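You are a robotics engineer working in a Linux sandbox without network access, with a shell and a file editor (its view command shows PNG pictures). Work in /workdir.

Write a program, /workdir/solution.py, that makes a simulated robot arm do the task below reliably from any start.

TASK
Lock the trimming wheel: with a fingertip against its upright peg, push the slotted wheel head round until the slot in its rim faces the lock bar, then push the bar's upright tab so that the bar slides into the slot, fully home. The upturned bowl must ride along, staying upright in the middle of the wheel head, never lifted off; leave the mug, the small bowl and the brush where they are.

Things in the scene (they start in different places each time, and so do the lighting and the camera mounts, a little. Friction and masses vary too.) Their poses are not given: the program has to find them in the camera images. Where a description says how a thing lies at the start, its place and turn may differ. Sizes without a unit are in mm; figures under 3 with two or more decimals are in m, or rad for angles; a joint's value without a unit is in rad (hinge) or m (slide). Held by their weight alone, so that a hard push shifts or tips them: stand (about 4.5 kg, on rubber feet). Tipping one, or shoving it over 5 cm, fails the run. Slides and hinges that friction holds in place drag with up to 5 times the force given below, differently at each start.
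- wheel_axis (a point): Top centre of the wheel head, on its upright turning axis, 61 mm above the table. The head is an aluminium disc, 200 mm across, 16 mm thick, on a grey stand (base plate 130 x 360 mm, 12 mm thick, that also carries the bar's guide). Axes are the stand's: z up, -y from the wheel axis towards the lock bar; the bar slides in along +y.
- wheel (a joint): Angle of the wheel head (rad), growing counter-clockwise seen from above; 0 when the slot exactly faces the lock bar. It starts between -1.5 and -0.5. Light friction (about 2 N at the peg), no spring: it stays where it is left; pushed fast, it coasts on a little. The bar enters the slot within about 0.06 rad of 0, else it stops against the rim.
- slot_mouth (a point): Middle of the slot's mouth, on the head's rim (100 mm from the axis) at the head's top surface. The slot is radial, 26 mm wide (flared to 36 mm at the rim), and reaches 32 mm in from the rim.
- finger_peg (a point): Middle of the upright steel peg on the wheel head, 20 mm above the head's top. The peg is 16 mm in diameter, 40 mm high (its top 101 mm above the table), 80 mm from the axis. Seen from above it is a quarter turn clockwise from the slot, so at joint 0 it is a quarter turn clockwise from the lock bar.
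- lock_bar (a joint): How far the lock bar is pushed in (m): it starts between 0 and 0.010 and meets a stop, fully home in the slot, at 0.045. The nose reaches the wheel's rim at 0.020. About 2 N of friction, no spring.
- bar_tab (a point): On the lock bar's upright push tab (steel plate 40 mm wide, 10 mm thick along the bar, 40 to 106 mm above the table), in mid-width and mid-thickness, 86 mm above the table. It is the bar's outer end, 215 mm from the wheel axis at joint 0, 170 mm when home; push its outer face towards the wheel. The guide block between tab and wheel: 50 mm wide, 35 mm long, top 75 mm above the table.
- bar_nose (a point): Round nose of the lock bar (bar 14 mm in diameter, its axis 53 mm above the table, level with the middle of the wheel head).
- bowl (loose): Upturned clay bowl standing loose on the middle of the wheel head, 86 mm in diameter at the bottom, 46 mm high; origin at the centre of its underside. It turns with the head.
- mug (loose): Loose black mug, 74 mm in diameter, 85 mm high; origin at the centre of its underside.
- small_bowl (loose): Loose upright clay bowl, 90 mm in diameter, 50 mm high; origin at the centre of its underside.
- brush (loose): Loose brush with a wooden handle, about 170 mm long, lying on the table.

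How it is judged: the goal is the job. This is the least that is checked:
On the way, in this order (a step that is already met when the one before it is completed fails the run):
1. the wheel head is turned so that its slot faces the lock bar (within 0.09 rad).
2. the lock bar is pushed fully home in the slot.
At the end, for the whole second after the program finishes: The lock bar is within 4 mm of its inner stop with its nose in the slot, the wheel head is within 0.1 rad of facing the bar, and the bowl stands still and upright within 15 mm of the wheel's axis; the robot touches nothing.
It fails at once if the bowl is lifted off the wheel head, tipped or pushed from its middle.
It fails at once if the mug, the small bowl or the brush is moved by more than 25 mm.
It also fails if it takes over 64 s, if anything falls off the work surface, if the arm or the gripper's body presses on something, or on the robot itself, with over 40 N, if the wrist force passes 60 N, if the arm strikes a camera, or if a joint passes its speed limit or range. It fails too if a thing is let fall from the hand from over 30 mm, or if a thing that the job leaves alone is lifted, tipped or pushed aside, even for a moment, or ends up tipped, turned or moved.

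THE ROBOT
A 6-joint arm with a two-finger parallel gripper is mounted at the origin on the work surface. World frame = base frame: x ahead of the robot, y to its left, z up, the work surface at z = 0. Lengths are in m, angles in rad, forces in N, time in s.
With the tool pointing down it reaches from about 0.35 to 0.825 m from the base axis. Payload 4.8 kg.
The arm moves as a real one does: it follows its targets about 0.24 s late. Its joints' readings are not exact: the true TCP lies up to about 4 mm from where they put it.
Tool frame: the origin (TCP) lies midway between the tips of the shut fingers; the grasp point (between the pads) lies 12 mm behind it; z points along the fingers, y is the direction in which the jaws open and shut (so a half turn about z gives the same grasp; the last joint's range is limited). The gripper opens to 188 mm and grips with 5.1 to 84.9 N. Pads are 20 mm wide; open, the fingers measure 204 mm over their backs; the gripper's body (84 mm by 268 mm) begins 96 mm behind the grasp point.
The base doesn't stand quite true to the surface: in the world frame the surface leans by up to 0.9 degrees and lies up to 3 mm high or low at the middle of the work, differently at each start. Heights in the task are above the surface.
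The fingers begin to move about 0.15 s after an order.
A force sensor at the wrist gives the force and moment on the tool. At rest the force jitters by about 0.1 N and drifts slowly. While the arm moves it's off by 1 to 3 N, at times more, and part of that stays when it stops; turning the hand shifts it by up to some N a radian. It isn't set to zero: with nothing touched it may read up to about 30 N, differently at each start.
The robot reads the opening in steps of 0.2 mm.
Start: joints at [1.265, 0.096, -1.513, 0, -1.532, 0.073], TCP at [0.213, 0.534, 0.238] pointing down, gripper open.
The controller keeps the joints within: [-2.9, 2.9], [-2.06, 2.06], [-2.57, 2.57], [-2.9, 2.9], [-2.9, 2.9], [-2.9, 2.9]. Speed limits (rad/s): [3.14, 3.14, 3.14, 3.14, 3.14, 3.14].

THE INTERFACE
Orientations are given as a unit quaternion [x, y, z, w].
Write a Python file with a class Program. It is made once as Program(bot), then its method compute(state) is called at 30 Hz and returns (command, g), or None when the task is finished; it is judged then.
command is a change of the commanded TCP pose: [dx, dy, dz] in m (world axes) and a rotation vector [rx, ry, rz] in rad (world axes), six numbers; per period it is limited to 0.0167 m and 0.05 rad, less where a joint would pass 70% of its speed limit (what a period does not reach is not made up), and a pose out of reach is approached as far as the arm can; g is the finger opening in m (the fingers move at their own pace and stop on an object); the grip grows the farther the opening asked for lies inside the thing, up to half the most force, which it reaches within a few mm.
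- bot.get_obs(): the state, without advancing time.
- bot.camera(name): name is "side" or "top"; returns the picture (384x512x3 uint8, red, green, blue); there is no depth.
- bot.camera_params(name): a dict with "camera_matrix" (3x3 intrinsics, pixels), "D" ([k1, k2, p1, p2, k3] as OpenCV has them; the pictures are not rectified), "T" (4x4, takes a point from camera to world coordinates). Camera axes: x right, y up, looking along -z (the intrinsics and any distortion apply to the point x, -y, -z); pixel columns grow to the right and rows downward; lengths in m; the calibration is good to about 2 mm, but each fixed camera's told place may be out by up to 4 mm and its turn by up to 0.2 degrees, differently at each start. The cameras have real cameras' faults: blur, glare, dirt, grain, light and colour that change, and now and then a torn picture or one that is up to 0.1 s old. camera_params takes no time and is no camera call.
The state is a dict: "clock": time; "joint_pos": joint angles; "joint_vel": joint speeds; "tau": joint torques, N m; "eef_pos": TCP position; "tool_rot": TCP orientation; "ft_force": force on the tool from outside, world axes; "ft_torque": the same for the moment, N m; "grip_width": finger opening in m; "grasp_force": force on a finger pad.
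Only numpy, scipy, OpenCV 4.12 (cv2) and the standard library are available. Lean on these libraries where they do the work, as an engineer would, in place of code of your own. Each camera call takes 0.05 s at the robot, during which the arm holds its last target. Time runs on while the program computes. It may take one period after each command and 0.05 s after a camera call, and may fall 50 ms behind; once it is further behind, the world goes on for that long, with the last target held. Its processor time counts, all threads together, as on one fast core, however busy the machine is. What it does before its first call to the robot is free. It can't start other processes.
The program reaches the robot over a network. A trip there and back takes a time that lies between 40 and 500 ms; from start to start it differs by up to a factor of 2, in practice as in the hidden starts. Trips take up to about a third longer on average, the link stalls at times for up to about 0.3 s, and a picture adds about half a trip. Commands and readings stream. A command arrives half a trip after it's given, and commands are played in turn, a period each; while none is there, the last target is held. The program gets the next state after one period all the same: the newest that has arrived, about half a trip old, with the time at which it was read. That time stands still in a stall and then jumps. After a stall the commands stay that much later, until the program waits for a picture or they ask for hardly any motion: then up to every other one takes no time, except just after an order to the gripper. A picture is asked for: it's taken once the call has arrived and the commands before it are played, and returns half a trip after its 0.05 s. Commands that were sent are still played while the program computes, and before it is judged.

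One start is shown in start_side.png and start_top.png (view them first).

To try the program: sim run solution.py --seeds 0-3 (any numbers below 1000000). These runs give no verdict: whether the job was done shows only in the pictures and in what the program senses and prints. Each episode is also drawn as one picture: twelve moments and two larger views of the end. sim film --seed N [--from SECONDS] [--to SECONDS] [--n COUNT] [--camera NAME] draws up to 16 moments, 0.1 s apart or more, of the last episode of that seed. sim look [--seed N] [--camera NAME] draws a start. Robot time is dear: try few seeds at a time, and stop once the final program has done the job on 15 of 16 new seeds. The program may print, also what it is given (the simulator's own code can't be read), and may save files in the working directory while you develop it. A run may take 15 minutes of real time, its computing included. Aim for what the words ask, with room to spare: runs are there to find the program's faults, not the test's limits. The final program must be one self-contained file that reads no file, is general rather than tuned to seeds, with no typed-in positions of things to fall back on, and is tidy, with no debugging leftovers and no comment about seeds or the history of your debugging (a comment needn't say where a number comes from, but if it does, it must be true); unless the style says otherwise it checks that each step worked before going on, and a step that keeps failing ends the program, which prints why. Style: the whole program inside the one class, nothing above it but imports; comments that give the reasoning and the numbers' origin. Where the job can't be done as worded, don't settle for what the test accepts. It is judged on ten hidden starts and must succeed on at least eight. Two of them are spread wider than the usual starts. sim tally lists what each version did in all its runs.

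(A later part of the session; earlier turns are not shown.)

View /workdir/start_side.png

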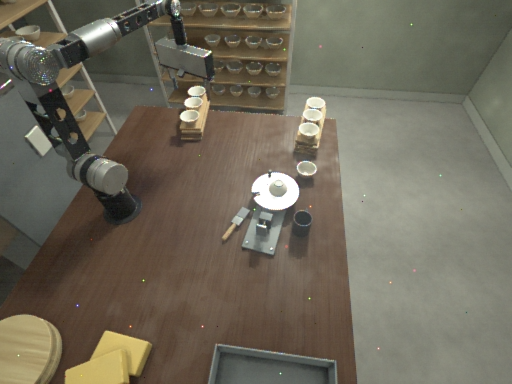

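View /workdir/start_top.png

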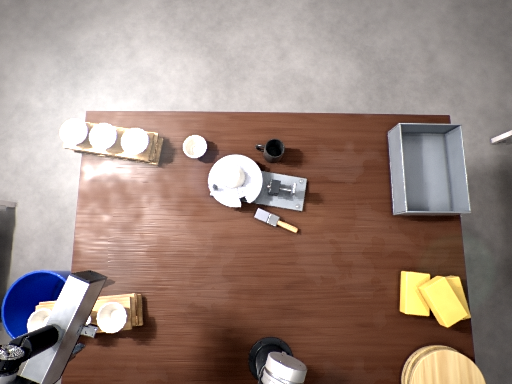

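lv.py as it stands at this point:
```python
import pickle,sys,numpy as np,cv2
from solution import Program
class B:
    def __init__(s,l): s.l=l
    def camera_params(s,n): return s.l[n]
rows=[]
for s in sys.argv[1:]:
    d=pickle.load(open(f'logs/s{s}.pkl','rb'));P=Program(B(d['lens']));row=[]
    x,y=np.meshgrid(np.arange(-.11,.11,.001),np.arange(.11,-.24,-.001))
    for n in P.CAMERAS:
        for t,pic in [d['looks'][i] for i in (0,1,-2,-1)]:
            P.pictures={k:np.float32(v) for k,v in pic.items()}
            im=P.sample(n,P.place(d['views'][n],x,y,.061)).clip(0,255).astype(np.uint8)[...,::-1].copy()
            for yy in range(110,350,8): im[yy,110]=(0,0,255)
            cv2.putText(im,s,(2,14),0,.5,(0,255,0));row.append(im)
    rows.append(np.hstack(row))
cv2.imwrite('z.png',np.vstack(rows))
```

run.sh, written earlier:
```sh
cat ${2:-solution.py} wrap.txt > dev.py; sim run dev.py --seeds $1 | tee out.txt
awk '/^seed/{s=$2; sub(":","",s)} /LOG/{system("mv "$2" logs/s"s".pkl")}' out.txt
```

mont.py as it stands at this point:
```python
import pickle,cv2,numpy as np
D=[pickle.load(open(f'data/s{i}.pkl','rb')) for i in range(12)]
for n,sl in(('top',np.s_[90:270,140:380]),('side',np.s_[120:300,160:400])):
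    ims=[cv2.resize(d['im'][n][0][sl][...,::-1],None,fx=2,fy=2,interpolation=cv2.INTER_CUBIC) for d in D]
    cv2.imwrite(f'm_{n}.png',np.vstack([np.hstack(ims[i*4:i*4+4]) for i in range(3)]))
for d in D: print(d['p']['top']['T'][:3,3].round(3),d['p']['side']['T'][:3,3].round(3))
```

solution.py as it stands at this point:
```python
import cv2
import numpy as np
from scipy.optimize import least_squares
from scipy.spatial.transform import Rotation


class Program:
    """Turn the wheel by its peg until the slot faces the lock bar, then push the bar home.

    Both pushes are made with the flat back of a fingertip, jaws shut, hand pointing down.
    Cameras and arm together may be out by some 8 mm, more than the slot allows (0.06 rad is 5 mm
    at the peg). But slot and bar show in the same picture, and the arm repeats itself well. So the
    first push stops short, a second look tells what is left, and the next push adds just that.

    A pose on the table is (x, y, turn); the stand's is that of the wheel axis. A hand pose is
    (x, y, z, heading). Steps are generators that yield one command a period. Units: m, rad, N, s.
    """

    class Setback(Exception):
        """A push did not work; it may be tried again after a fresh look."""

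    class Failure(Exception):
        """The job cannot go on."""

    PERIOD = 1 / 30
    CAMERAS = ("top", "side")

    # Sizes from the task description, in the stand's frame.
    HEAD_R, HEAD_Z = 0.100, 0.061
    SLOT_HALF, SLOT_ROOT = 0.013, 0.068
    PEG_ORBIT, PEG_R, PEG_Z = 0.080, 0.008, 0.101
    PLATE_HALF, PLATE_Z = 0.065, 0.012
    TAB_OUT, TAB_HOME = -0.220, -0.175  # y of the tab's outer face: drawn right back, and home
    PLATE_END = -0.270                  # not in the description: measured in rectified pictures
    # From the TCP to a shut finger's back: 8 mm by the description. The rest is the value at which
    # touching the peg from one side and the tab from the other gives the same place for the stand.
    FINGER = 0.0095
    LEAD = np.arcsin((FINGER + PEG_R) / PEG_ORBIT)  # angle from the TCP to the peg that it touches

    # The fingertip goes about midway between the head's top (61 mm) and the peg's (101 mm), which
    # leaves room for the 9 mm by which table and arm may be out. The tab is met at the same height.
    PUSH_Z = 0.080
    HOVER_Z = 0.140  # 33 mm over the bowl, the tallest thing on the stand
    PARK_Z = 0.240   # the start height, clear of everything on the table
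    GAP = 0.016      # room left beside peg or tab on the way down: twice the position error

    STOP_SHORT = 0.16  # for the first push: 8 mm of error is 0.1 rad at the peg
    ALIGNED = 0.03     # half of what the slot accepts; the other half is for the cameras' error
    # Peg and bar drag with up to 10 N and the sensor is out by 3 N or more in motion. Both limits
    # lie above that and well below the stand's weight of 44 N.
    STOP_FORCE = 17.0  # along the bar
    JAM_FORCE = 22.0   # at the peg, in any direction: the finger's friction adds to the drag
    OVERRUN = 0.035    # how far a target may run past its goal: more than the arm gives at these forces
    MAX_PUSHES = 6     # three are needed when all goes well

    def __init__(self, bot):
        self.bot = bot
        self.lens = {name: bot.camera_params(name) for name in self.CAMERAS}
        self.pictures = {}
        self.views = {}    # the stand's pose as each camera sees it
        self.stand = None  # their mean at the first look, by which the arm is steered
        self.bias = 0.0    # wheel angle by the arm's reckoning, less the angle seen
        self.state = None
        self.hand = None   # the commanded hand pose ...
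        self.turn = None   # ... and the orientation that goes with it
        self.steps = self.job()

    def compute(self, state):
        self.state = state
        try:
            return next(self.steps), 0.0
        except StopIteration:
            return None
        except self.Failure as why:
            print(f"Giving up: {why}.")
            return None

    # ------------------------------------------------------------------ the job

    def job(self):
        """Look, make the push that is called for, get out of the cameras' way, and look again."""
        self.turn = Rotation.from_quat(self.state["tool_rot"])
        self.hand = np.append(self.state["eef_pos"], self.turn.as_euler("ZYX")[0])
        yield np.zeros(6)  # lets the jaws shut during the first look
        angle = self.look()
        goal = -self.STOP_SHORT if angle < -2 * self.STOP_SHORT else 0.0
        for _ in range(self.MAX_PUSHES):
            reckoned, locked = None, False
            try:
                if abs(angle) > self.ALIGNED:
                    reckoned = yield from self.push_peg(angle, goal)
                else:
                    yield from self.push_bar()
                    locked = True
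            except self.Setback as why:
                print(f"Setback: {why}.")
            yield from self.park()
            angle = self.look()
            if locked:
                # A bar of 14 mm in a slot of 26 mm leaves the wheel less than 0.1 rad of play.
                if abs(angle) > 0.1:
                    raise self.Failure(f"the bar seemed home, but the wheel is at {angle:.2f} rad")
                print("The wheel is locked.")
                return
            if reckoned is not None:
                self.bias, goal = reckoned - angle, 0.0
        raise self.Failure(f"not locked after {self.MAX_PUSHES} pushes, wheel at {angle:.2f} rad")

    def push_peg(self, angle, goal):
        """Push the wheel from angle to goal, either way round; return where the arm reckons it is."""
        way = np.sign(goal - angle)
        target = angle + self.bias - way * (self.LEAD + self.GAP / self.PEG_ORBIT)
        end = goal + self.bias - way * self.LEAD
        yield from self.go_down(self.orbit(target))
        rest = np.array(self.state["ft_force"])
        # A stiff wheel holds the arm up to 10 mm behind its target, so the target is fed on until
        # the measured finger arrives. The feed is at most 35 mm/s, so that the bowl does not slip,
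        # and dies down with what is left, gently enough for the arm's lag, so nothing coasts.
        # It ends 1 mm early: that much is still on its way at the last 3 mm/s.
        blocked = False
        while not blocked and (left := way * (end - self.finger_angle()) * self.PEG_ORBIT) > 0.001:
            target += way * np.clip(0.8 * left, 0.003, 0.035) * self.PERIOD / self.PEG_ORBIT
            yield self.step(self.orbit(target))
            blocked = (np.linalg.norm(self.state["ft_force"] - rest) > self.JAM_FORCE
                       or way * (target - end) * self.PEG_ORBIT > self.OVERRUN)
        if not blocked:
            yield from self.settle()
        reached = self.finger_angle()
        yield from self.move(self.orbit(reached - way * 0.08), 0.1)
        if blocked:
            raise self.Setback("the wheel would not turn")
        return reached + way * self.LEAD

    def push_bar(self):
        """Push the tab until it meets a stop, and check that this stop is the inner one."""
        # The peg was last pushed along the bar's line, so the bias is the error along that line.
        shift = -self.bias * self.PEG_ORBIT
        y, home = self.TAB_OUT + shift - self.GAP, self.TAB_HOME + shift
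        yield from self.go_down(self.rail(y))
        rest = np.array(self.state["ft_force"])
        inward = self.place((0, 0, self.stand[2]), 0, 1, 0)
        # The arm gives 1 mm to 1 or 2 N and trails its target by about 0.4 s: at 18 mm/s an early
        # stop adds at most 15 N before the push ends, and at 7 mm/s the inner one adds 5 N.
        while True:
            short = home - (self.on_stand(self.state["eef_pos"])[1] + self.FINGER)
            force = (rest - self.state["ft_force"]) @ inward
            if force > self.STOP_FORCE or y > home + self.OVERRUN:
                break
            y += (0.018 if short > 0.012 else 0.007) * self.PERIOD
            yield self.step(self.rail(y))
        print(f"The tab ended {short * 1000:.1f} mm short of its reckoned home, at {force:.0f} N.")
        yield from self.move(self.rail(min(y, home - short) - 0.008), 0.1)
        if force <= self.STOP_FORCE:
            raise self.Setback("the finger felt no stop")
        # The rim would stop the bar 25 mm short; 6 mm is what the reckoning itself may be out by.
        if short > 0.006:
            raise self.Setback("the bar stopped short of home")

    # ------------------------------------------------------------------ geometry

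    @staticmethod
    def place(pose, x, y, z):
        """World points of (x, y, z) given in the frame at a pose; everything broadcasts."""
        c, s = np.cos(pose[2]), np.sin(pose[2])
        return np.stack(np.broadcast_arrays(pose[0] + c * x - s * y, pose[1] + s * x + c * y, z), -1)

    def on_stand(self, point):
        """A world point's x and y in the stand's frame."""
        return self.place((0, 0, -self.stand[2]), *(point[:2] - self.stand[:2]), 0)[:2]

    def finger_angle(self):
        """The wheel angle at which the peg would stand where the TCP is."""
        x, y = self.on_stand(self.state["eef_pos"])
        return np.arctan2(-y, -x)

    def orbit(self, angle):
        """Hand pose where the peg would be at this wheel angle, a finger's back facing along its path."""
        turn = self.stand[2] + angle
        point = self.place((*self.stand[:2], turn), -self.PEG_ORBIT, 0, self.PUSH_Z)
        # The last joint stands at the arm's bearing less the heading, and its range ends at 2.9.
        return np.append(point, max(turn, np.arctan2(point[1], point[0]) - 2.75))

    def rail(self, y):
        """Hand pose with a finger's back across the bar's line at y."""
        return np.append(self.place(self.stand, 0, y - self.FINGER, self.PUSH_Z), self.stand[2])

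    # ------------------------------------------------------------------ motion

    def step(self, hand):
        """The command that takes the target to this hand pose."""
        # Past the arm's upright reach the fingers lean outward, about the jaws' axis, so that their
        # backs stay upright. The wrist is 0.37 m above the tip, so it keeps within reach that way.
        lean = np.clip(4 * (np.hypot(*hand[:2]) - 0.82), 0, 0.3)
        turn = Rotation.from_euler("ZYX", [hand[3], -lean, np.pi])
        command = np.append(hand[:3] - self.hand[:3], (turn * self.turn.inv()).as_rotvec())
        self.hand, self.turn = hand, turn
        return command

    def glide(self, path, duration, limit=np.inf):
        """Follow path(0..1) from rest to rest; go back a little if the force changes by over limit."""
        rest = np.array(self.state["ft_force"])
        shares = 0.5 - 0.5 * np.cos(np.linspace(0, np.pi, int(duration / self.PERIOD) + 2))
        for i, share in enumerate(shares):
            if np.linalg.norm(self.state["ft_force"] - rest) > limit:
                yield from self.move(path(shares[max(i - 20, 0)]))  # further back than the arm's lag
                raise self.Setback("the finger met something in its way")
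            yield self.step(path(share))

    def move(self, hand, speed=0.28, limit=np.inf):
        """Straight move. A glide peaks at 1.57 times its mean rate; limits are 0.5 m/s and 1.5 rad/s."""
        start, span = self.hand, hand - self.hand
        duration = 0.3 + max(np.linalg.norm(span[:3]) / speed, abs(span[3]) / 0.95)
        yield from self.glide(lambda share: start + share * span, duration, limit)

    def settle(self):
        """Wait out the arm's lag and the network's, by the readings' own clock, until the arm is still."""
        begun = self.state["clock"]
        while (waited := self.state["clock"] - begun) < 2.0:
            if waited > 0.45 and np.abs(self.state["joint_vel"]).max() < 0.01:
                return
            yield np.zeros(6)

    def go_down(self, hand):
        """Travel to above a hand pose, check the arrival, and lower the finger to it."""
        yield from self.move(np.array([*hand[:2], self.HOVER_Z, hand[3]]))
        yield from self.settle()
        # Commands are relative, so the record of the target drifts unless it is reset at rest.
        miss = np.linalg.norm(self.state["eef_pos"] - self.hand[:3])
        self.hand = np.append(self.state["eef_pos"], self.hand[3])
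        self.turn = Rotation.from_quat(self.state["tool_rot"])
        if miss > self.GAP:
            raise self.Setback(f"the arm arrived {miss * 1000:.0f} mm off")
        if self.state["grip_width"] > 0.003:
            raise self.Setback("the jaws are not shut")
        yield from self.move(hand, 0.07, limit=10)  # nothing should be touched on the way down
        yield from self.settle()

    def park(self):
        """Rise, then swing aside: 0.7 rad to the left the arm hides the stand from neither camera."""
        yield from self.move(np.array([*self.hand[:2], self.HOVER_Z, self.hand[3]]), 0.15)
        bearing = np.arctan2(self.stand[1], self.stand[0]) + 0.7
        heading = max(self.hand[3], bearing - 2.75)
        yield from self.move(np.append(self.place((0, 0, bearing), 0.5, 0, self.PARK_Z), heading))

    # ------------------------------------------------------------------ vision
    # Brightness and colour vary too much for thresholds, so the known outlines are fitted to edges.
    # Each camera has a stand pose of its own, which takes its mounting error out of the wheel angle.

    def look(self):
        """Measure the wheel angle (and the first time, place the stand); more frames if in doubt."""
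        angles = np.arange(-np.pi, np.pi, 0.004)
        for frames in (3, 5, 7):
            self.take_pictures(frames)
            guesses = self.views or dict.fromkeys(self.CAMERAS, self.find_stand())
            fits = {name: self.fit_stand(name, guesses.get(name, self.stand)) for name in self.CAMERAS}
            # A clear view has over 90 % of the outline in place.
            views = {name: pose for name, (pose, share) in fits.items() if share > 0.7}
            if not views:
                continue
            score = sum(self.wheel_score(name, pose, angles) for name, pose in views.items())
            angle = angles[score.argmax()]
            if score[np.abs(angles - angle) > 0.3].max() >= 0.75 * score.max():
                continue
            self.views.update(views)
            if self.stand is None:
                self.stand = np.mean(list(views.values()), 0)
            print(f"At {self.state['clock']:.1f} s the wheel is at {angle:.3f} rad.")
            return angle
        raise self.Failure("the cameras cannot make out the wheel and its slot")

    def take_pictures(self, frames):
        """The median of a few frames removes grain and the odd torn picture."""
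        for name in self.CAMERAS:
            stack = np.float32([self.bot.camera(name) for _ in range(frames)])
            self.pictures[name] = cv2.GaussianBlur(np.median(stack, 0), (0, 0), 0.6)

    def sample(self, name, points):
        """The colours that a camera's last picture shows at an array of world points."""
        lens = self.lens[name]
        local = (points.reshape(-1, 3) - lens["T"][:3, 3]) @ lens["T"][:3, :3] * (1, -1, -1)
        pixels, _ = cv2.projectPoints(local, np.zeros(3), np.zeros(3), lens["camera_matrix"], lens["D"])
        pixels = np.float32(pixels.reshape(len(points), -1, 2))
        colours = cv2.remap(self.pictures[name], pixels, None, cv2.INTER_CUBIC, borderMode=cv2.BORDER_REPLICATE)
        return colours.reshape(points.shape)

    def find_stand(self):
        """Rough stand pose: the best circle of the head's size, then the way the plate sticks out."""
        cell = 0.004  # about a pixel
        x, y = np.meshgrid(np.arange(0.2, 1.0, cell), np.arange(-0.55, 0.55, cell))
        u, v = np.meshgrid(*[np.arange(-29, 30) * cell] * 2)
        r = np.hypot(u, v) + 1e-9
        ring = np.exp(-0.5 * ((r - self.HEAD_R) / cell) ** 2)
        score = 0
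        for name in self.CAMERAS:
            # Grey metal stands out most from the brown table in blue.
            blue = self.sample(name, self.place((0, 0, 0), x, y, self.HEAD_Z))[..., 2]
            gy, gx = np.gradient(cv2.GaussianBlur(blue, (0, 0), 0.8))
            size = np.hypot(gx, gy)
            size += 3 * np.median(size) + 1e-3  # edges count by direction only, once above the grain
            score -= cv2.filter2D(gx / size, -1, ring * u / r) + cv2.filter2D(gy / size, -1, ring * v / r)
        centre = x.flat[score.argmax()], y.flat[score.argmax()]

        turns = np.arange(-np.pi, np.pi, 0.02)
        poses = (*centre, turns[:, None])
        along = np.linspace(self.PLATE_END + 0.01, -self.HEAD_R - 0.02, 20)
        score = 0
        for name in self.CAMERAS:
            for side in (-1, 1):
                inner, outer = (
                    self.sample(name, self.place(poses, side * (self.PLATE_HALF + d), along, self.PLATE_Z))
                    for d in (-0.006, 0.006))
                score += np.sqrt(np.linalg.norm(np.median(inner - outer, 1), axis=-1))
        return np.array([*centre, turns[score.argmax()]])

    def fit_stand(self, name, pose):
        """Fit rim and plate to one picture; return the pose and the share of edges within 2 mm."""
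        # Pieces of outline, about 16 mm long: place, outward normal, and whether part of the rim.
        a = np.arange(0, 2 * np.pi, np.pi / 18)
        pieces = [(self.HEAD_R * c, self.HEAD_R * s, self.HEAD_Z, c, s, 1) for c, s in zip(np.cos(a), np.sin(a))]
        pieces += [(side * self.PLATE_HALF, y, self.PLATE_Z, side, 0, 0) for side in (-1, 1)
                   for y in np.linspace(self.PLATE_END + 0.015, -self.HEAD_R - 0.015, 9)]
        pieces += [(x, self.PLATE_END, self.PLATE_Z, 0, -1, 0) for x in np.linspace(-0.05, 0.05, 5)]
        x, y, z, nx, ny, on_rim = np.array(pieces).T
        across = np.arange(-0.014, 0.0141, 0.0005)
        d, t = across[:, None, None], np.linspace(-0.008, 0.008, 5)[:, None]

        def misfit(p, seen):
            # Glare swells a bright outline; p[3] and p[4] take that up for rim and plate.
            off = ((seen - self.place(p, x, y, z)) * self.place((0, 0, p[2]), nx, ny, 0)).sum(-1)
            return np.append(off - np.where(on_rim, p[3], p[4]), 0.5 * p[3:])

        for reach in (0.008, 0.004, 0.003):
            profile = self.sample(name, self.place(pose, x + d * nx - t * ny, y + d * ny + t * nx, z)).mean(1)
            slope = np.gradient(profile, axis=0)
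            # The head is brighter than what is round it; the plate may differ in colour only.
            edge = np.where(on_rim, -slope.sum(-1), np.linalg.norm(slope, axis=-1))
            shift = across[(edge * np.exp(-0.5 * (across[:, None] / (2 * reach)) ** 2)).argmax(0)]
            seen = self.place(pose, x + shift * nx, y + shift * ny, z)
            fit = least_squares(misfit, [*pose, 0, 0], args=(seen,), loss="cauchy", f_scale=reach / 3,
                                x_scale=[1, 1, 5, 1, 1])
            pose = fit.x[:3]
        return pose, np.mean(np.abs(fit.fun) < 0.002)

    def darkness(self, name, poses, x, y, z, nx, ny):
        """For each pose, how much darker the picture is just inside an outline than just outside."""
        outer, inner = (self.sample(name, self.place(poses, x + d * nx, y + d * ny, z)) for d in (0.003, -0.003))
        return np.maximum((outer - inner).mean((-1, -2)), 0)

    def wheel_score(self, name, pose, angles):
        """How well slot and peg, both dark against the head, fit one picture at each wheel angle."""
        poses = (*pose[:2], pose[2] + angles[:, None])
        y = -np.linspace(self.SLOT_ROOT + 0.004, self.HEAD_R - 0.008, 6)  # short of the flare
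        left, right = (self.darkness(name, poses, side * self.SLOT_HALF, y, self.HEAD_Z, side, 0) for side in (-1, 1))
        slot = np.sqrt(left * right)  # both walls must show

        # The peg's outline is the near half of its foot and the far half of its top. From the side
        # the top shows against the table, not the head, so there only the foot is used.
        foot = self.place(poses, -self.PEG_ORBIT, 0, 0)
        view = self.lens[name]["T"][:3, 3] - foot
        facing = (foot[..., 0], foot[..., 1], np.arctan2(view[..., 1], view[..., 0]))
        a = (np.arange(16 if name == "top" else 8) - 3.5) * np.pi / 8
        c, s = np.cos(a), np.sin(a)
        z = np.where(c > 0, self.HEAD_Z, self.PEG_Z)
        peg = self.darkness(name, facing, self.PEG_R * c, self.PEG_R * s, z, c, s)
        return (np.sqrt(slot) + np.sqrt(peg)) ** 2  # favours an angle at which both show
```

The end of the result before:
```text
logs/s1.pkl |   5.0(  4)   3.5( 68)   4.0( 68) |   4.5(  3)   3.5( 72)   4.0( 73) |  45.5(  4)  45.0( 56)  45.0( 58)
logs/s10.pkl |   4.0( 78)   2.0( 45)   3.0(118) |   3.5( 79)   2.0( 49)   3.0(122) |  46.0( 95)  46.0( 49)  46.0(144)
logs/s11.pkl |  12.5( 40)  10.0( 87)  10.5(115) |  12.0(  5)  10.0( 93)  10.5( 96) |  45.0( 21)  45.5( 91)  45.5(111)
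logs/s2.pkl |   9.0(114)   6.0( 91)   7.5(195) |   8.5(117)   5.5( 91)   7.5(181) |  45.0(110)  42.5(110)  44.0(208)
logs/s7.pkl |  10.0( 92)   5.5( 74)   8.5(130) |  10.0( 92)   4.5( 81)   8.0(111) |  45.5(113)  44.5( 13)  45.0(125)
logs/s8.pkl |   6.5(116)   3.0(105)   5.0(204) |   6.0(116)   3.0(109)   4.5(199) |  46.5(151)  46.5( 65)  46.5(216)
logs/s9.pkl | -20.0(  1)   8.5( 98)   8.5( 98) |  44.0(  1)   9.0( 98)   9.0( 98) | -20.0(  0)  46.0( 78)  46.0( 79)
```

```bash
cd /workdir; cat > ed.py <<'E'
s=open('solution.py').read()
def rep(a,b):
    global s
    assert s.count(a)==1,a
    s=s.replace(a,b)
def block(a,b,t):
    global s
    i=s.index(a);j=s.index(b,i);s=s[:i]+t+s[j:]
block("    # Peg and bar drag with","    def __init__",'''    OVERRUN = 0.030    # how far a target may run past its goal: more than the arm gives under load
    LAST_START = 47.0  # a push and the look after it take up to 17 s of the 64 s allowed

''')
rep('''        self.stand = None  # their mean at the first look, by which the arm is steered
''','''        self.stand = None  # the stand's pose by which the arm is steered
''')
rep('''        self.state = None
''','''        self.drag = 0.0    # the most force that the sliding bar has needed
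        self.state = None
''')
rep("# y of the tab's outer face: drawn right back, and home\n","# y of the tab's outer face: drawn right back, and home\n    TAB_THICK, TAB_Z = 0.010, 0.106\n")
block("        for _ in range(self.MAX_PUSHES):","    def push_peg(",'''        while self.state["clock"] < self.LAST_START:
            contact, felt_home = None, False
            try:
                if abs(angle) > self.ALIGNED:
                    contact = yield from self.push_peg(angle, goal)
                else:
                    felt_home = yield from self.push_bar()
            except self.Setback as why:
                print(f"Setback: {why}.")
            yield from self.park()
            angle = self.look()
            if contact is not None:
                tcp, lead = contact
                self.bias, goal = self.angle_of(tcp) + lead - angle, 0.0
                continue
            # The cameras read the bar to about 2 mm; if glare hides the tab, the touch decides.
            short = self.bar_short()
            if felt_home if short is None else short < (0.006 if felt_home else 0.002):
                # A bar of 14 mm in a slot of 26 mm leaves the wheel less than 0.1 rad of play.
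                if abs(angle) > 0.1:
                    raise self.Failure(f"the bar seems home, but the wheel is at {angle:.2f} rad")
                print("The wheel is locked.")
                return
        raise self.Failure(f"no time for another push; the wheel is at {angle:.2f} rad, not locked")

''')
rep('''"""Push the wheel from angle to goal, either way round; return where the arm reckons it is."""''',
'''"""Push the wheel from angle to goal, either way; return the last TCP and the peg's lead on it."""''')
block("        blocked = False\n","    # ------------------------------------------------------------------ geometry",'''        jammed = False
        while not jammed:
            left = way * (end - self.angle_of(self.state["eef_pos"])) * self.PEG_ORBIT
            if left < 0.001:
                yield from self.settle()
                break
            target += way * np.clip(0.8 * left, 0.003, 0.035) * self.PERIOD / self.PEG_ORBIT
            yield self.step(self.orbit(target))
            # The peg drags with up to 10 N; the finger's friction and the sensor's error add to that.
            jammed = (np.linalg.norm(self.state["ft_force"] - rest) > 20
                      or way * (target - end) * self.PEG_ORBIT > self.OVERRUN)
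        tcp = np.array(self.state["eef_pos"])
        yield from self.move(self.orbit(self.angle_of(tcp) - way * 0.08), 0.1)
        if jammed:
            raise self.Setback("the wheel would not turn")
        return tcp, way * self.LEAD

    def push_bar(self):
        """Push the tab until it meets a stop; return whether that felt like the inner stop."""
        # The peg was last pushed along the bar's line, so the bias is the error along that line.
        # With it, home is known to about 2 mm.
        shift = -self.bias * self.PEG_ORBIT
        y, home = self.TAB_OUT + shift - self.GAP, self.TAB_HOME + shift
        yield from self.go_down(self.rail(y))
        rest = np.array(self.state["ft_force"])
        inward = self.place((0, 0, self.stand[2]), 0, 1, 0)
        # The bar drags with up to 10 N and the whole stand has been seen to slide at 14 N, so no
        # fixed force tells a stop. The drag is measured where the bar is sure to run free (it starts
        # at least 35 mm short and may meet the rim at 25 mm), and a stop is 3 N more than that.
        while True:
            short = home - (self.on_stand(self.state["eef_pos"])[1] + self.FINGER)
            force = (rest - self.state["ft_force"]) @ inward
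            free = short > 0.030
            stopped = force > (15 if free else self.drag + 3)
            if stopped or short < -0.005 or y > home + self.OVERRUN:
                break
            if free:
                self.drag = max(self.drag, force)
            # The arm trails its target by about 0.4 s; at 5 mm/s that adds only 2 or 3 N at the stop.
            y += (0.018 if short > 0.012 else 0.005) * self.PERIOD
            yield self.step(self.rail(y))
        print(f"The push ended {short * 1000:.1f} mm short of home, at {force:.1f} N (drag {self.drag:.1f} N).")
        yield from self.move(self.rail(min(y, home - short) - 0.008), 0.1)
        return stopped and short < 0.005

''')
block("    def finger_angle(","    def orbit(",'''    def angle_of(self, point):
        """The wheel angle at which the peg would stand in line with a world point."""
        x, y = self.on_stand(point)
        return np.arctan2(-y, -x)

''')
rep('''            self.views.update(views)
            if self.stand is None:
                self.stand = np.mean(list(views.values()), 0)
''','''            # The cameras disagree by some mm, so later looks only add how far the stand has slid.
            if self.stand is None:
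                self.stand = np.mean(list(views.values()), 0)
            elif slid := [views[name] - self.views[name] for name in views if name in self.views]:
                self.stand = self.stand + np.mean(slid, 0)
            self.views = views
''')
rep('''    def take_pictures(''','''    def bar_short(self):
        """How far the bar is short of home in the last pictures, or None if the tab does not show.

        The tab's top catches the light: it is a line that is brighter than either side of it.
        """
        short = np.arange(-0.008, 0.055, 0.0005)
        x, y = np.linspace(-0.016, 0.016, 9), self.TAB_HOME + self.TAB_THICK / 2 - short[:, None]
        score = 0
        for name, pose in self.views.items():
            before, on, behind = (self.sample(name, self.place(pose, x, y + d, self.TAB_Z)).mean(-1)
                                  for d in (-0.009, 0, 0.009))
            score += np.maximum(np.median(on - np.maximum(before, behind), 1), 0)
        if score.max() < 20:  # grey levels; grain gives a few, the tab usually 50 or more
            return None
        print(f"The tab is seen {short[score.argmax()] * 1000:.1f} mm short of home.")
        return short[score.argmax()]

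    def take_pictures(''')
open('solution.py','w').write(s)
E
python3 ed.py
sed -i "s/            import pickle/            import pickle\n            print('stand',s._s0.round(3),'slid mm,mrad',((s.stand-s._s0)*1e3).round(1),'bias %.3f'%s.bias,'rmax %.3f'%max(np.hypot(l[4],l[5]) for l in s._log),list(s.views))/; s/        r=super().compute(st)/        r=super().compute(st)\n        if s.stand is not None and not hasattr(s,'_s0'): s._s0=s.stand.copy()/" wrap.txt
bash run.sh 8,11,0,3
```

```text
seed 8: ran (41.68 s, 0.1 s of it while the program computed)
  peaks (forces smoothed over 0.04 s; joint_speed as a share of its limit): {'wrist_N': 12.5, 'joint_speed': 0.31}
  printed:
    At 0.0 s the wheel is at -0.622 rad.
    At 13.3 s the wheel is at -0.118 rad.
    At 24.9 s the wheel is at 0.006 rad.
    The push ended 0.1 mm short of home, at 10.8 N (drag 7.7 N).
    At 39.4 s the wheel is at 0.010 rad.
    The tab is seen -0.5 mm short of home.
    The wheel is locked.
    stand [0.601 0.134 0.199] slid mm,mrad [-0.1  0.3  0.6] bias -0.044 rmax 0.658 ['top', 'side']
    LOG /workdir/logs/1799215295013665.pkl
seed 11: ran (44.91 s, 0.12 s of it while the program computed)
  peaks (forces smoothed over 0.04 s; joint_speed as a share of its limit): {'wrist_N': 15.69, 'joint_speed': 0.34}
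  printed:
    At 0.0 s the wheel is at -1.346 rad.
    At 16.4 s the wheel is at -0.142 rad.
    At 28.2 s the wheel is at -0.006 rad.
    The push ended -0.4 mm short of home, at 11.7 N (drag 8.7 N).
    At 42.4 s the wheel is at -0.002 rad.
    The tab is seen 0.0 mm short of home.
    The wheel is locked.
    stand [ 0.559  0.027 -0.329] slid mm,mrad [ 0.2 -0.   0. ] bias -0.016 rmax 0.607 ['top', 'side']
    LOG /workdir/logs/1799215295013937.pkl
seed 0: ran (43.42 s, 0.14 s of it while the program computed)
  peaks (forces smoothed over 0.04 s; joint_speed as a share of its limit): {'wrist_N': 15.89, 'joint_speed': 0.32}
  printed:
    At 0.0 s the wheel is at -0.682 rad.
    At 13.7 s the wheel is at -0.186 rad.
    At 25.6 s the wheel is at -0.002 rad.
    The push ended -0.2 mm short of home, at 12.9 N (drag 9.8 N).
    At 40.6 s the wheel is at 0.002 rad.
    The tab is seen 0.0 mm short of home.
    The wheel is locked.
    stand [ 0.532  0.116 -0.338] slid mm,mrad [ 0.1 -0.  -0.3] bias 0.036 rmax 0.574 ['top', 'side']
    LOG /workdir/logs/1799215295750851.pkl
seed 3: ran (42.34 s, 0.1 s of it while the program computed)
  peaks (forces smoothed over 0.04 s; joint_speed as a share of its limit): {'wrist_N': 16.08, 'joint_speed': 0.32}
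  printed:
    At 0.0 s the wheel is at -1.402 rad.
    At 14.3 s the wheel is at -0.122 rad.
    At 24.9 s the wheel is at -0.010 rad.
    The push ended -1.7 mm short of home, at 13.3 N (drag 9.7 N).
    At 39.8 s the wheel is at -0.010 rad.
    The tab is seen -1.5 mm short of home.
    The wheel is locked.
    stand [0.537 0.055 0.058] slid mm,mrad [ 0.1  0.3 -0.9] bias -0.020 rmax 0.582 ['top', 'side']
    LOG /workdir/logs/1799215295743968.pkl
seed 0 drawn, picture: /workdir/pics/film_26_0.png
seed 3 drawn, picture: /workdir/pics/film_26_3.png
seed 8 drawn, picture: /workdir/pics/film_26_8.png
seed 11 drawn, picture: /workdir/pics/film_26_11.png
4 run
```

```bash
cd /workdir; cat > ed.py <<'E'
s=open('solution.py').read()
def rep(a,b):
    global s
    assert s.count(a)==1,a
    s=s.replace(a,b)
rep('''        yield from self.move(self.rail(min(y, home - short) - 0.008), 0.1)
        return stopped and short < 0.005
''','''        self.drag = min(max(self.drag, force), 12)  # should another push be needed, it may be a bit firmer
        yield from self.move(self.rail(min(y, home - short) - 0.008), 0.1)
        return stopped and short < 0.004
''')
rep('''            # The cameras read the bar to about 2 mm; if glare hides the tab, the touch decides.
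            short = self.bar_short()
            if felt_home if short is None else short < (0.006 if felt_home else 0.002):
''','''            # The cameras read the bar to about 2 mm; if glare hides the tab, the touch alone decides.
            short, allowed = self.bar_short(), 0.004 if felt_home else 0.002
            home = felt_home if short is None else short < allowed
            if home:
''')
open('solution.py','w').write(s)
a=s.replace("STOP_SHORT = 0.16","STOP_SHORT = -0.16").replace("- 0.82), 0, 0.3)","- 0.68), 0, 0.3)")
open('va.py','w').write(a)
b=s.replace("STOP_SHORT = 0.16","STOP_SHORT = 0.24").replace("if abs(angle) > self.ALIGNED:","if abs(angle) > (0.4 if self.drag==0 else self.ALIGNED):")
open('vb.py','w').write(b)
E
python3 ed.py; bash run.sh 10 va.py; bash run.sh 4 vb.py; python3 lv.py 10 4 8 11
```

View /workdir/z.png

```text
seed 10: ran (45.7 s, 0.2 s of it while the program computed)
  peaks (forces smoothed over 0.04 s; joint_speed as a share of its limit): {'wrist_N': 14.3, 'joint_speed': 0.4}
  printed:
    At 0.0 s the wheel is at -0.982 rad.
    At 16.1 s the wheel is at 0.142 rad.
    At 28.2 s the wheel is at -0.002 rad.
    The push ended 0.6 mm short of home, at 12.6 N (drag 9.0 N).
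    At 43.4 s the wheel is at -0.002 rad.
    The tab is seen -0.5 mm short of home.
    The wheel is locked.
    stand [ 0.683 -0.045 -0.25 ] slid mm,mrad [-0.   0.1  1.5] bias 0.026 rmax 0.693 ['top', 'side']
    LOG /workdir/logs/1799215350374798.pkl
seed 10 drawn, picture: /workdir/pics/film_27_10.png
1 run
seed 4: ran (55.43 s, 0.2 s of it while the program computed)
  peaks (forces smoothed over 0.04 s; joint_speed as a share of its limit): {'wrist_N': 19.18, 'joint_speed': 0.34}
  printed:
    At 0.0 s the wheel is at -0.890 rad.
    At 13.7 s the wheel is at -0.210 rad.
    The push ended 26.8 mm short of home, at 12.9 N (drag 9.0 N).
    At 26.0 s the wheel is at -0.210 rad.
    The tab is seen 23.0 mm short of home.
    At 37.6 s the wheel is at -0.002 rad.
    The push ended 1.3 mm short of home, at 15.2 N (drag 12.0 N).
    At 52.9 s the wheel is at 0.002 rad.
    The tab is seen -1.5 mm short of home.
    The wheel is locked.
    stand [ 0.668  0.043 -0.296] slid mm,mrad [0.  0.3 1.2] bias -0.021 rmax 0.684 ['top', 'side']
    LOG /workdir/logs/1799215391275931.pkl
seed 4 drawn, picture: /workdir/pics/film_28_4.png
1 run
```

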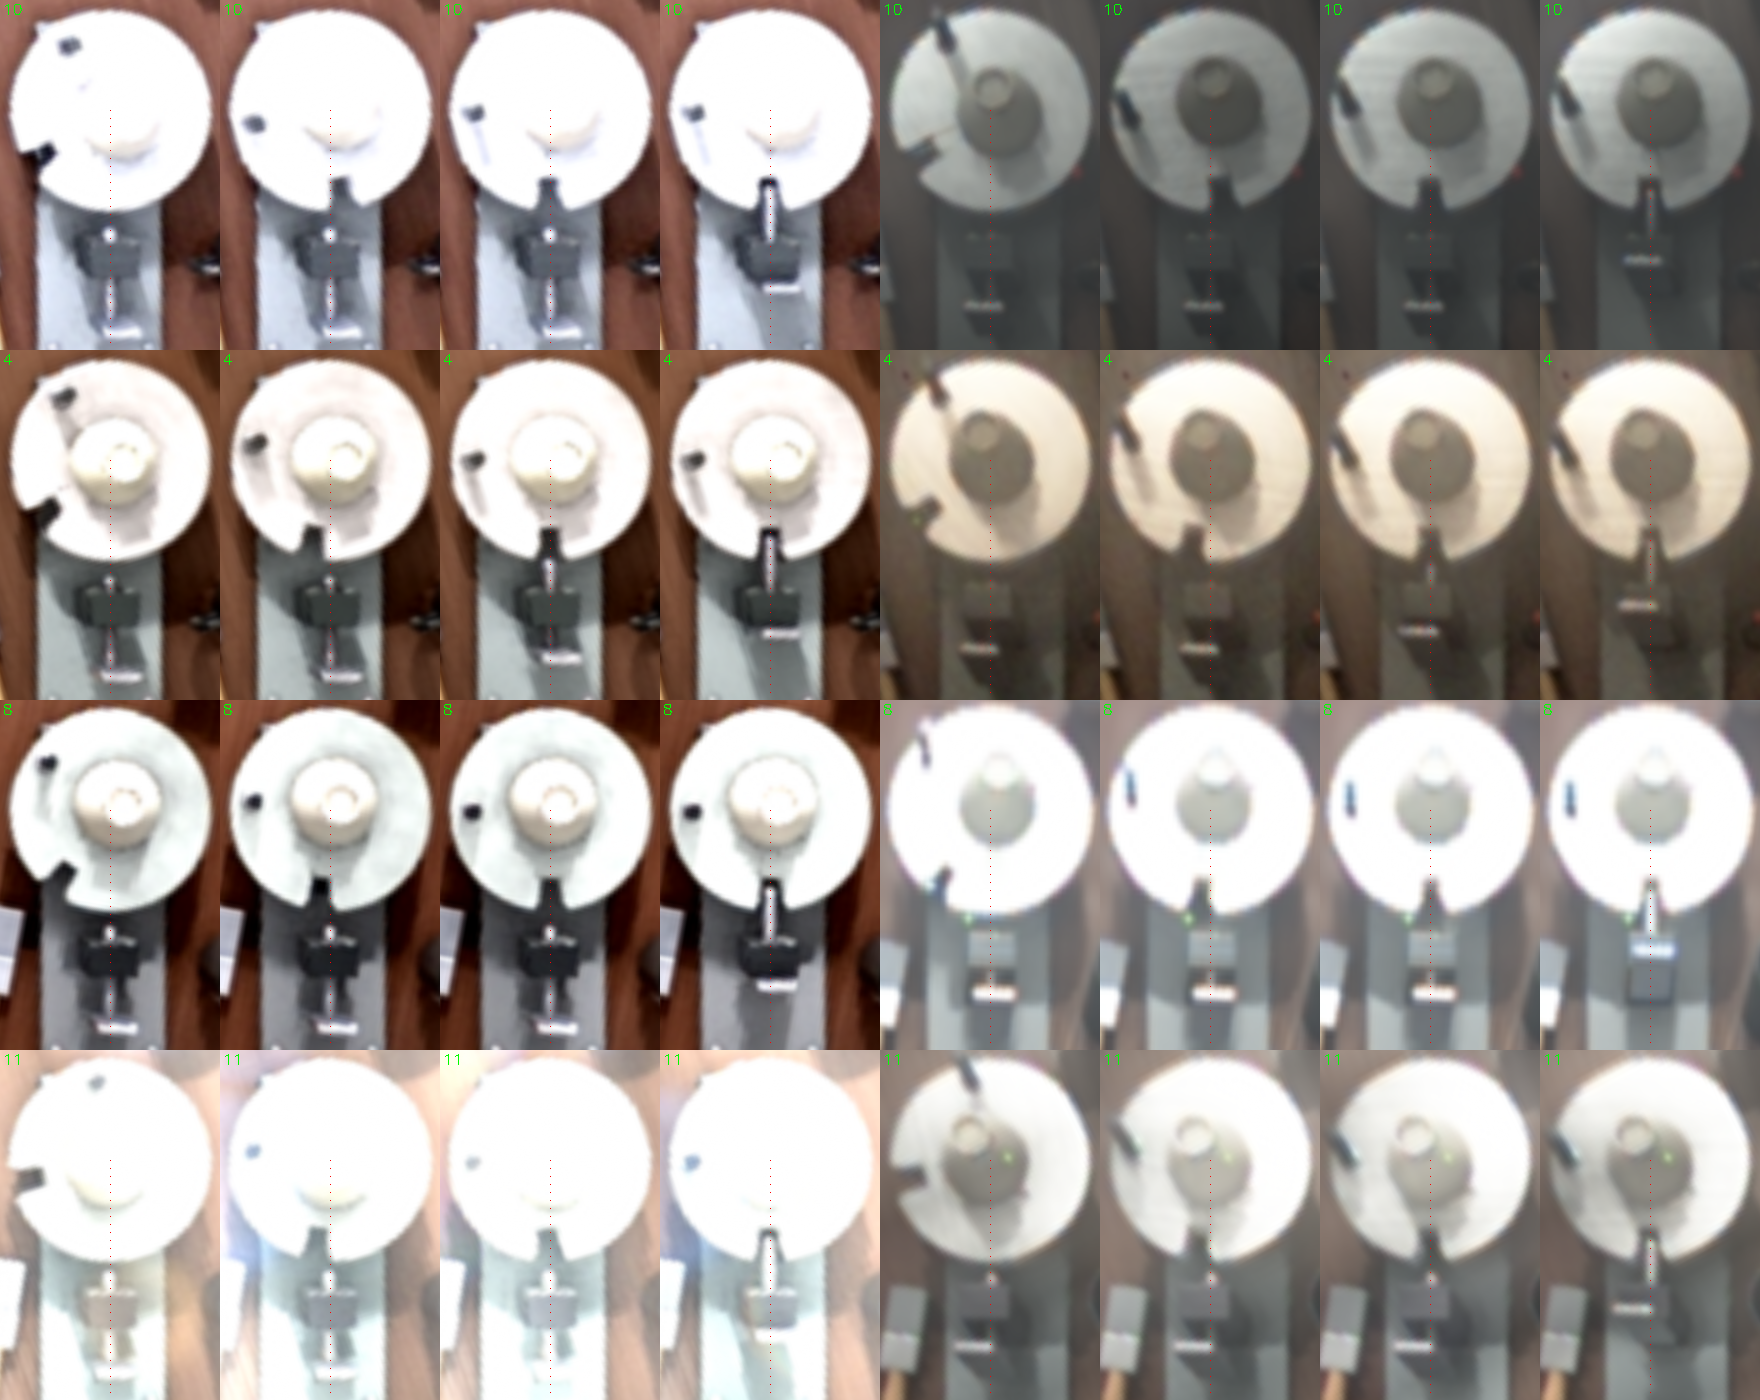

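```bash
cd /workdir; cat > ed.py <<'E'
s=open('solution.py').read()
def rep(a,b):
    global s
    assert s.count(a)==1,a
    s=s.replace(a,b)
def block(a,b,t):
    global s
    i=s.index(a);j=s.index(b,i);s=s[:i]+t+s[j:]
block("        # Past the arm's upright reach","        command = np.append",'''        turn = Rotation.from_euler("ZX", [hand[3], np.pi])
''')
rep("takes the target to this hand pose.","takes the target to this hand pose, pointing straight down.")
rep("contact, felt_home = None, False","contact = felt_home = None")
block("                continue\n            # The cameras read","                # A bar of 14",'''            elif felt_home is not None and self.bar_is_home(felt_home):
''')
block("    def bar_short(","        short = np.arange",'''    def bar_is_home(self, felt_home):
        """Check the touch against the last pictures; if glare hides the tab, the touch alone decides.

        The tab's top catches the light: it is a line that is brighter than either side of it.
        """
''')
block("            return None\n        print(f\"The tab is seen","    def take_pictures",'''            return felt_home
        seen = short[score.argmax()]
        print(f"The tab is seen {seen * 1000:.1f} mm short of home.")
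        return seen < (0.004 if felt_home else 0.002)  # the reading is good to about 2 mm

''')
rep("the whole stand has been seen to slide at 14 N","the whole stand can slide at about 14 N")
rep('''        shift = -self.bias * self.PEG_ORBIT''','''        shift = -self.bias * self.PEG_ORBIT''')
rep('''        return stopped and short < 0.004''','''        return bool(stopped and short < 0.004)''')
open('solution.py','w').write(s)
E
python3 ed.py; sed -n 1,265p solution.py; awk 'length>115' solution.py
```

```text
import cv2
import numpy as np
from scipy.optimize import least_squares
from scipy.spatial.transform import Rotation


class Program:
    """Turn the wheel by its peg until the slot faces the lock bar, then push the bar home.

    Both pushes are made with the flat back of a fingertip, jaws shut, hand pointing down.
    Cameras and arm together may be out by some 8 mm, more than the slot allows (0.06 rad is 5 mm
    at the peg). But slot and bar show in the same picture, and the arm repeats itself well. So the
    first push stops short, a second look tells what is left, and the next push adds just that.

    A pose on the table is (x, y, turn); the stand's is that of the wheel axis. A hand pose is
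    (x, y, z, heading). Steps are generators that yield one command a period. Units: m, rad, N, s.
    """

    class Setback(Exception):
        """A push did not work; it may be tried again after a fresh look."""

    class Failure(Exception):
        """The job cannot go on."""

    PERIOD = 1 / 30
    CAMERAS = ("top", "side")

    # Sizes from the task description, in the stand's frame.
    HEAD_R, HEAD_Z = 0.100, 0.061
    SLOT_HALF, SLOT_ROOT = 0.013, 0.068
    PEG_ORBIT, PEG_R, PEG_Z = 0.080, 0.008, 0.101
    PLATE_HALF, PLATE_Z = 0.065, 0.012
    TAB_OUT, TAB_HOME = -0.220, -0.175  # y of the tab's outer face: drawn right back, and home
    TAB_THICK, TAB_Z = 0.010, 0.106
    PLATE_END = -0.270                  # not in the description: measured in rectified pictures
    # From the TCP to a shut finger's back: 8 mm by the description. The rest is the value at which
    # touching the peg from one side and the tab from the other gives the same place for the stand.
    FINGER = 0.0095
    LEAD = np.arcsin((FINGER + PEG_R) / PEG_ORBIT)  # angle from the TCP to the peg that it touches

    # The fingertip goes about midway between the head's top (61 mm) and the peg's (101 mm), which
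    # leaves room for the 9 mm by which table and arm may be out. The tab is met at the same height.
    PUSH_Z = 0.080
    HOVER_Z = 0.140  # 33 mm over the bowl, the tallest thing on the stand
    PARK_Z = 0.240   # the start height, clear of everything on the table
    GAP = 0.016      # room left beside peg or tab on the way down: twice the position error

    STOP_SHORT = 0.16  # for the first push: 8 mm of error is 0.1 rad at the peg
    ALIGNED = 0.03     # half of what the slot accepts; the other half is for the cameras' error
    OVERRUN = 0.030    # how far a target may run past its goal: more than the arm gives under load
    LAST_START = 47.0  # a push and the look after it take up to 17 s of the 64 s allowed

    def __init__(self, bot):
        self.bot = bot
        self.lens = {name: bot.camera_params(name) for name in self.CAMERAS}
        self.pictures = {}
        self.views = {}    # the stand's pose as each camera sees it
        self.stand = None  # the stand's pose by which the arm is steered
        self.bias = 0.0    # wheel angle by the arm's reckoning, less the angle seen
        self.drag = 0.0    # the most force that the sliding bar has needed
        self.state = None
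        self.hand = None   # the commanded hand pose ...
        self.turn = None   # ... and the orientation that goes with it
        self.steps = self.job()

    def compute(self, state):
        self.state = state
        try:
            return next(self.steps), 0.0
        except StopIteration:
            return None
        except self.Failure as why:
            print(f"Giving up: {why}.")
            return None

    # ------------------------------------------------------------------ the job

    def job(self):
        """Look, make the push that is called for, get out of the cameras' way, and look again."""
        self.turn = Rotation.from_quat(self.state["tool_rot"])
        self.hand = np.append(self.state["eef_pos"], self.turn.as_euler("ZYX")[0])
        yield np.zeros(6)  # lets the jaws shut during the first look
        angle = self.look()
        goal = -self.STOP_SHORT if angle < -2 * self.STOP_SHORT else 0.0
        while self.state["clock"] < self.LAST_START:
            contact = felt_home = None
            try:
                if abs(angle) > self.ALIGNED:
                    contact = yield from self.push_peg(angle, goal)
                else:
                    felt_home = yield from self.push_bar()
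            except self.Setback as why:
                print(f"Setback: {why}.")
            yield from self.park()
            angle = self.look()
            if contact is not None:
                tcp, lead = contact
                self.bias, goal = self.angle_of(tcp) + lead - angle, 0.0
            elif felt_home is not None and self.bar_is_home(felt_home):
                # A bar of 14 mm in a slot of 26 mm leaves the wheel less than 0.1 rad of play.
                if abs(angle) > 0.1:
                    raise self.Failure(f"the bar seems home, but the wheel is at {angle:.2f} rad")
                print("The wheel is locked.")
                return
        raise self.Failure(f"no time for another push; the wheel is at {angle:.2f} rad, not locked")

    def push_peg(self, angle, goal):
        """Push the wheel from angle to goal, either way; return the last TCP and the peg's lead on it."""
        way = np.sign(goal - angle)
        target = angle + self.bias - way * (self.LEAD + self.GAP / self.PEG_ORBIT)
        end = goal + self.bias - way * self.LEAD
        yield from self.go_down(self.orbit(target))
        rest = np.array(self.state["ft_force"])
        # A stiff wheel holds the arm up to 10 mm behind its target, so the target is fed on until
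        # the measured finger arrives. The feed is at most 35 mm/s, so that the bowl does not slip,
        # and dies down with what is left, gently enough for the arm's lag, so nothing coasts.
        # It ends 1 mm early: that much is still on its way at the last 3 mm/s.
        jammed = False
        while not jammed:
            left = way * (end - self.angle_of(self.state["eef_pos"])) * self.PEG_ORBIT
            if left < 0.001:
                yield from self.settle()
                break
            target += way * np.clip(0.8 * left, 0.003, 0.035) * self.PERIOD / self.PEG_ORBIT
            yield self.step(self.orbit(target))
            # The peg drags with up to 10 N; the finger's friction and the sensor's error add to that.
            jammed = (np.linalg.norm(self.state["ft_force"] - rest) > 20
                      or way * (target - end) * self.PEG_ORBIT > self.OVERRUN)
        tcp = np.array(self.state["eef_pos"])
        yield from self.move(self.orbit(self.angle_of(tcp) - way * 0.08), 0.1)
        if jammed:
            raise self.Setback("the wheel would not turn")
        return tcp, way * self.LEAD

    def push_bar(self):
        """Push the tab until it meets a stop; return whether that felt like the inner stop."""
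        # The peg was last pushed along the bar's line, so the bias is the error along that line.
        # With it, home is known to about 2 mm.
        shift = -self.bias * self.PEG_ORBIT
        y, home = self.TAB_OUT + shift - self.GAP, self.TAB_HOME + shift
        yield from self.go_down(self.rail(y))
        rest = np.array(self.state["ft_force"])
        inward = self.place((0, 0, self.stand[2]), 0, 1, 0)
        # The bar drags with up to 10 N and the whole stand can slide at about 14 N, so no
        # fixed force tells a stop. The drag is measured where the bar is sure to run free (it starts
        # at least 35 mm short and may meet the rim at 25 mm), and a stop is 3 N more than that.
        while True:
            short = home - (self.on_stand(self.state["eef_pos"])[1] + self.FINGER)
            force = (rest - self.state["ft_force"]) @ inward
            free = short > 0.030
            stopped = force > (15 if free else self.drag + 3)
            if stopped or short < -0.005 or y > home + self.OVERRUN:
                break
            if free:
                self.drag = max(self.drag, force)
            # The arm trails its target by about 0.4 s; at 5 mm/s that adds only 2 or 3 N at the stop.
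            y += (0.018 if short > 0.012 else 0.005) * self.PERIOD
            yield self.step(self.rail(y))
        print(f"The push ended {short * 1000:.1f} mm short of home, at {force:.1f} N (drag {self.drag:.1f} N).")
        self.drag = min(max(self.drag, force), 12)  # should another push be needed, it may be a bit firmer
        yield from self.move(self.rail(min(y, home - short) - 0.008), 0.1)
        return bool(stopped and short < 0.004)

    # ------------------------------------------------------------------ geometry

    @staticmethod
    def place(pose, x, y, z):
        """World points of (x, y, z) given in the frame at a pose; everything broadcasts."""
        c, s = np.cos(pose[2]), np.sin(pose[2])
        return np.stack(np.broadcast_arrays(pose[0] + c * x - s * y, pose[1] + s * x + c * y, z), -1)

    def on_stand(self, point):
        """A world point's x and y in the stand's frame."""
        return self.place((0, 0, -self.stand[2]), *(point[:2] - self.stand[:2]), 0)[:2]

    def angle_of(self, point):
        """The wheel angle at which the peg would stand in line with a world point."""
        x, y = self.on_stand(point)
        return np.arctan2(-y, -x)

    def orbit(self, angle):
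        """Hand pose where the peg would be at this wheel angle, a finger's back facing along its path."""
        turn = self.stand[2] + angle
        point = self.place((*self.stand[:2], turn), -self.PEG_ORBIT, 0, self.PUSH_Z)
        # The last joint stands at the arm's bearing less the heading, and its range ends at 2.9.
        return np.append(point, max(turn, np.arctan2(point[1], point[0]) - 2.75))

    def rail(self, y):
        """Hand pose with a finger's back across the bar's line at y."""
        return np.append(self.place(self.stand, 0, y - self.FINGER, self.PUSH_Z), self.stand[2])

    # ------------------------------------------------------------------ motion

    def step(self, hand):
        """The command that takes the target to this hand pose, pointing straight down."""
        turn = Rotation.from_euler("ZX", [hand[3], np.pi])
        command = np.append(hand[:3] - self.hand[:3], (turn * self.turn.inv()).as_rotvec())
        self.hand, self.turn = hand, turn
        return command

    def glide(self, path, duration, limit=np.inf):
        """Follow path(0..1) from rest to rest; go back a little if the force changes by over limit."""
        rest = np.array(self.state["ft_force"])
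        shares = 0.5 - 0.5 * np.cos(np.linspace(0, np.pi, int(duration / self.PERIOD) + 2))
        for i, share in enumerate(shares):
            if np.linalg.norm(self.state["ft_force"] - rest) > limit:
                yield from self.move(path(shares[max(i - 20, 0)]))  # further back than the arm's lag
                raise self.Setback("the finger met something in its way")
            yield self.step(path(share))

    def move(self, hand, speed=0.28, limit=np.inf):
        """Straight move. A glide peaks at 1.57 times its mean rate; limits are 0.5 m/s and 1.5 rad/s."""
        start, span = self.hand, hand - self.hand
        duration = 0.3 + max(np.linalg.norm(span[:3]) / speed, abs(span[3]) / 0.95)
        yield from self.glide(lambda share: start + share * span, duration, limit)

    def settle(self):
        """Wait out the arm's lag and the network's, by the readings' own clock, until the arm is still."""
        begun = self.state["clock"]
        while (waited := self.state["clock"] - begun) < 2.0:
            if waited > 0.45 and np.abs(self.state["joint_vel"]).max() < 0.01:
                return
            yield np.zeros(6)

    def go_down(self, hand):
        """Travel to above a hand pose, check the arrival, and lower the finger to it."""
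        yield from self.move(np.array([*hand[:2], self.HOVER_Z, hand[3]]))
        yield from self.settle()
        # Commands are relative, so the record of the target drifts unless it is reset at rest.
        miss = np.linalg.norm(self.state["eef_pos"] - self.hand[:3])
        self.hand = np.append(self.state["eef_pos"], self.hand[3])
        self.turn = Rotation.from_quat(self.state["tool_rot"])
        if miss > self.GAP:
            raise self.Setback(f"the arm arrived {miss * 1000:.0f} mm off")
        if self.state["grip_width"] > 0.003:
            raise self.Setback("the jaws are not shut")
        yield from self.move(hand, 0.07, limit=10)  # nothing should be touched on the way down
        yield from self.settle()

    def park(self):
        """Rise, then swing aside: 0.7 rad to the left the arm hides the stand from neither camera."""
        yield from self.move(np.array([*self.hand[:2], self.HOVER_Z, self.hand[3]]), 0.15)
        bearing = np.arctan2(self.stand[1], self.stand[0]) + 0.7
        heading = max(self.hand[3], bearing - 2.75)
        yield from self.move(np.append(self.place((0, 0, bearing), 0.5, 0, self.PARK_Z), heading))

    # ------------------------------------------------------------------ vision
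    # Brightness and colour vary too much for thresholds, so the known outlines are fitted to edges.
    # Each camera has a stand pose of its own, which takes its mounting error out of the wheel angle.

    def look(self):
        """Measure the wheel angle (and the first time, place the stand); more frames if in doubt."""
        angles = np.arange(-np.pi, np.pi, 0.004)
        for frames in (3, 5, 7):
            self.take_pictures(frames)
            guesses = self.views or dict.fromkeys(self.CAMERAS, self.find_stand())
            fits = {name: self.fit_stand(name, guesses.get(name, self.stand)) for name in self.CAMERAS}
            # A clear view has over 90 % of the outline in place.
            views = {name: pose for name, (pose, share) in fits.items() if share > 0.7}
            if not views:
                continue
            score = sum(self.wheel_score(name, pose, angles) for name, pose in views.items())
            angle = angles[score.argmax()]
            if score[np.abs(angles - angle) > 0.3].max() >= 0.75 * score.max():
                continue
        left, right = (self.darkness(name, poses, side * self.SLOT_HALF, y, self.HEAD_Z, side, 0) for side in (-1, 1))
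```

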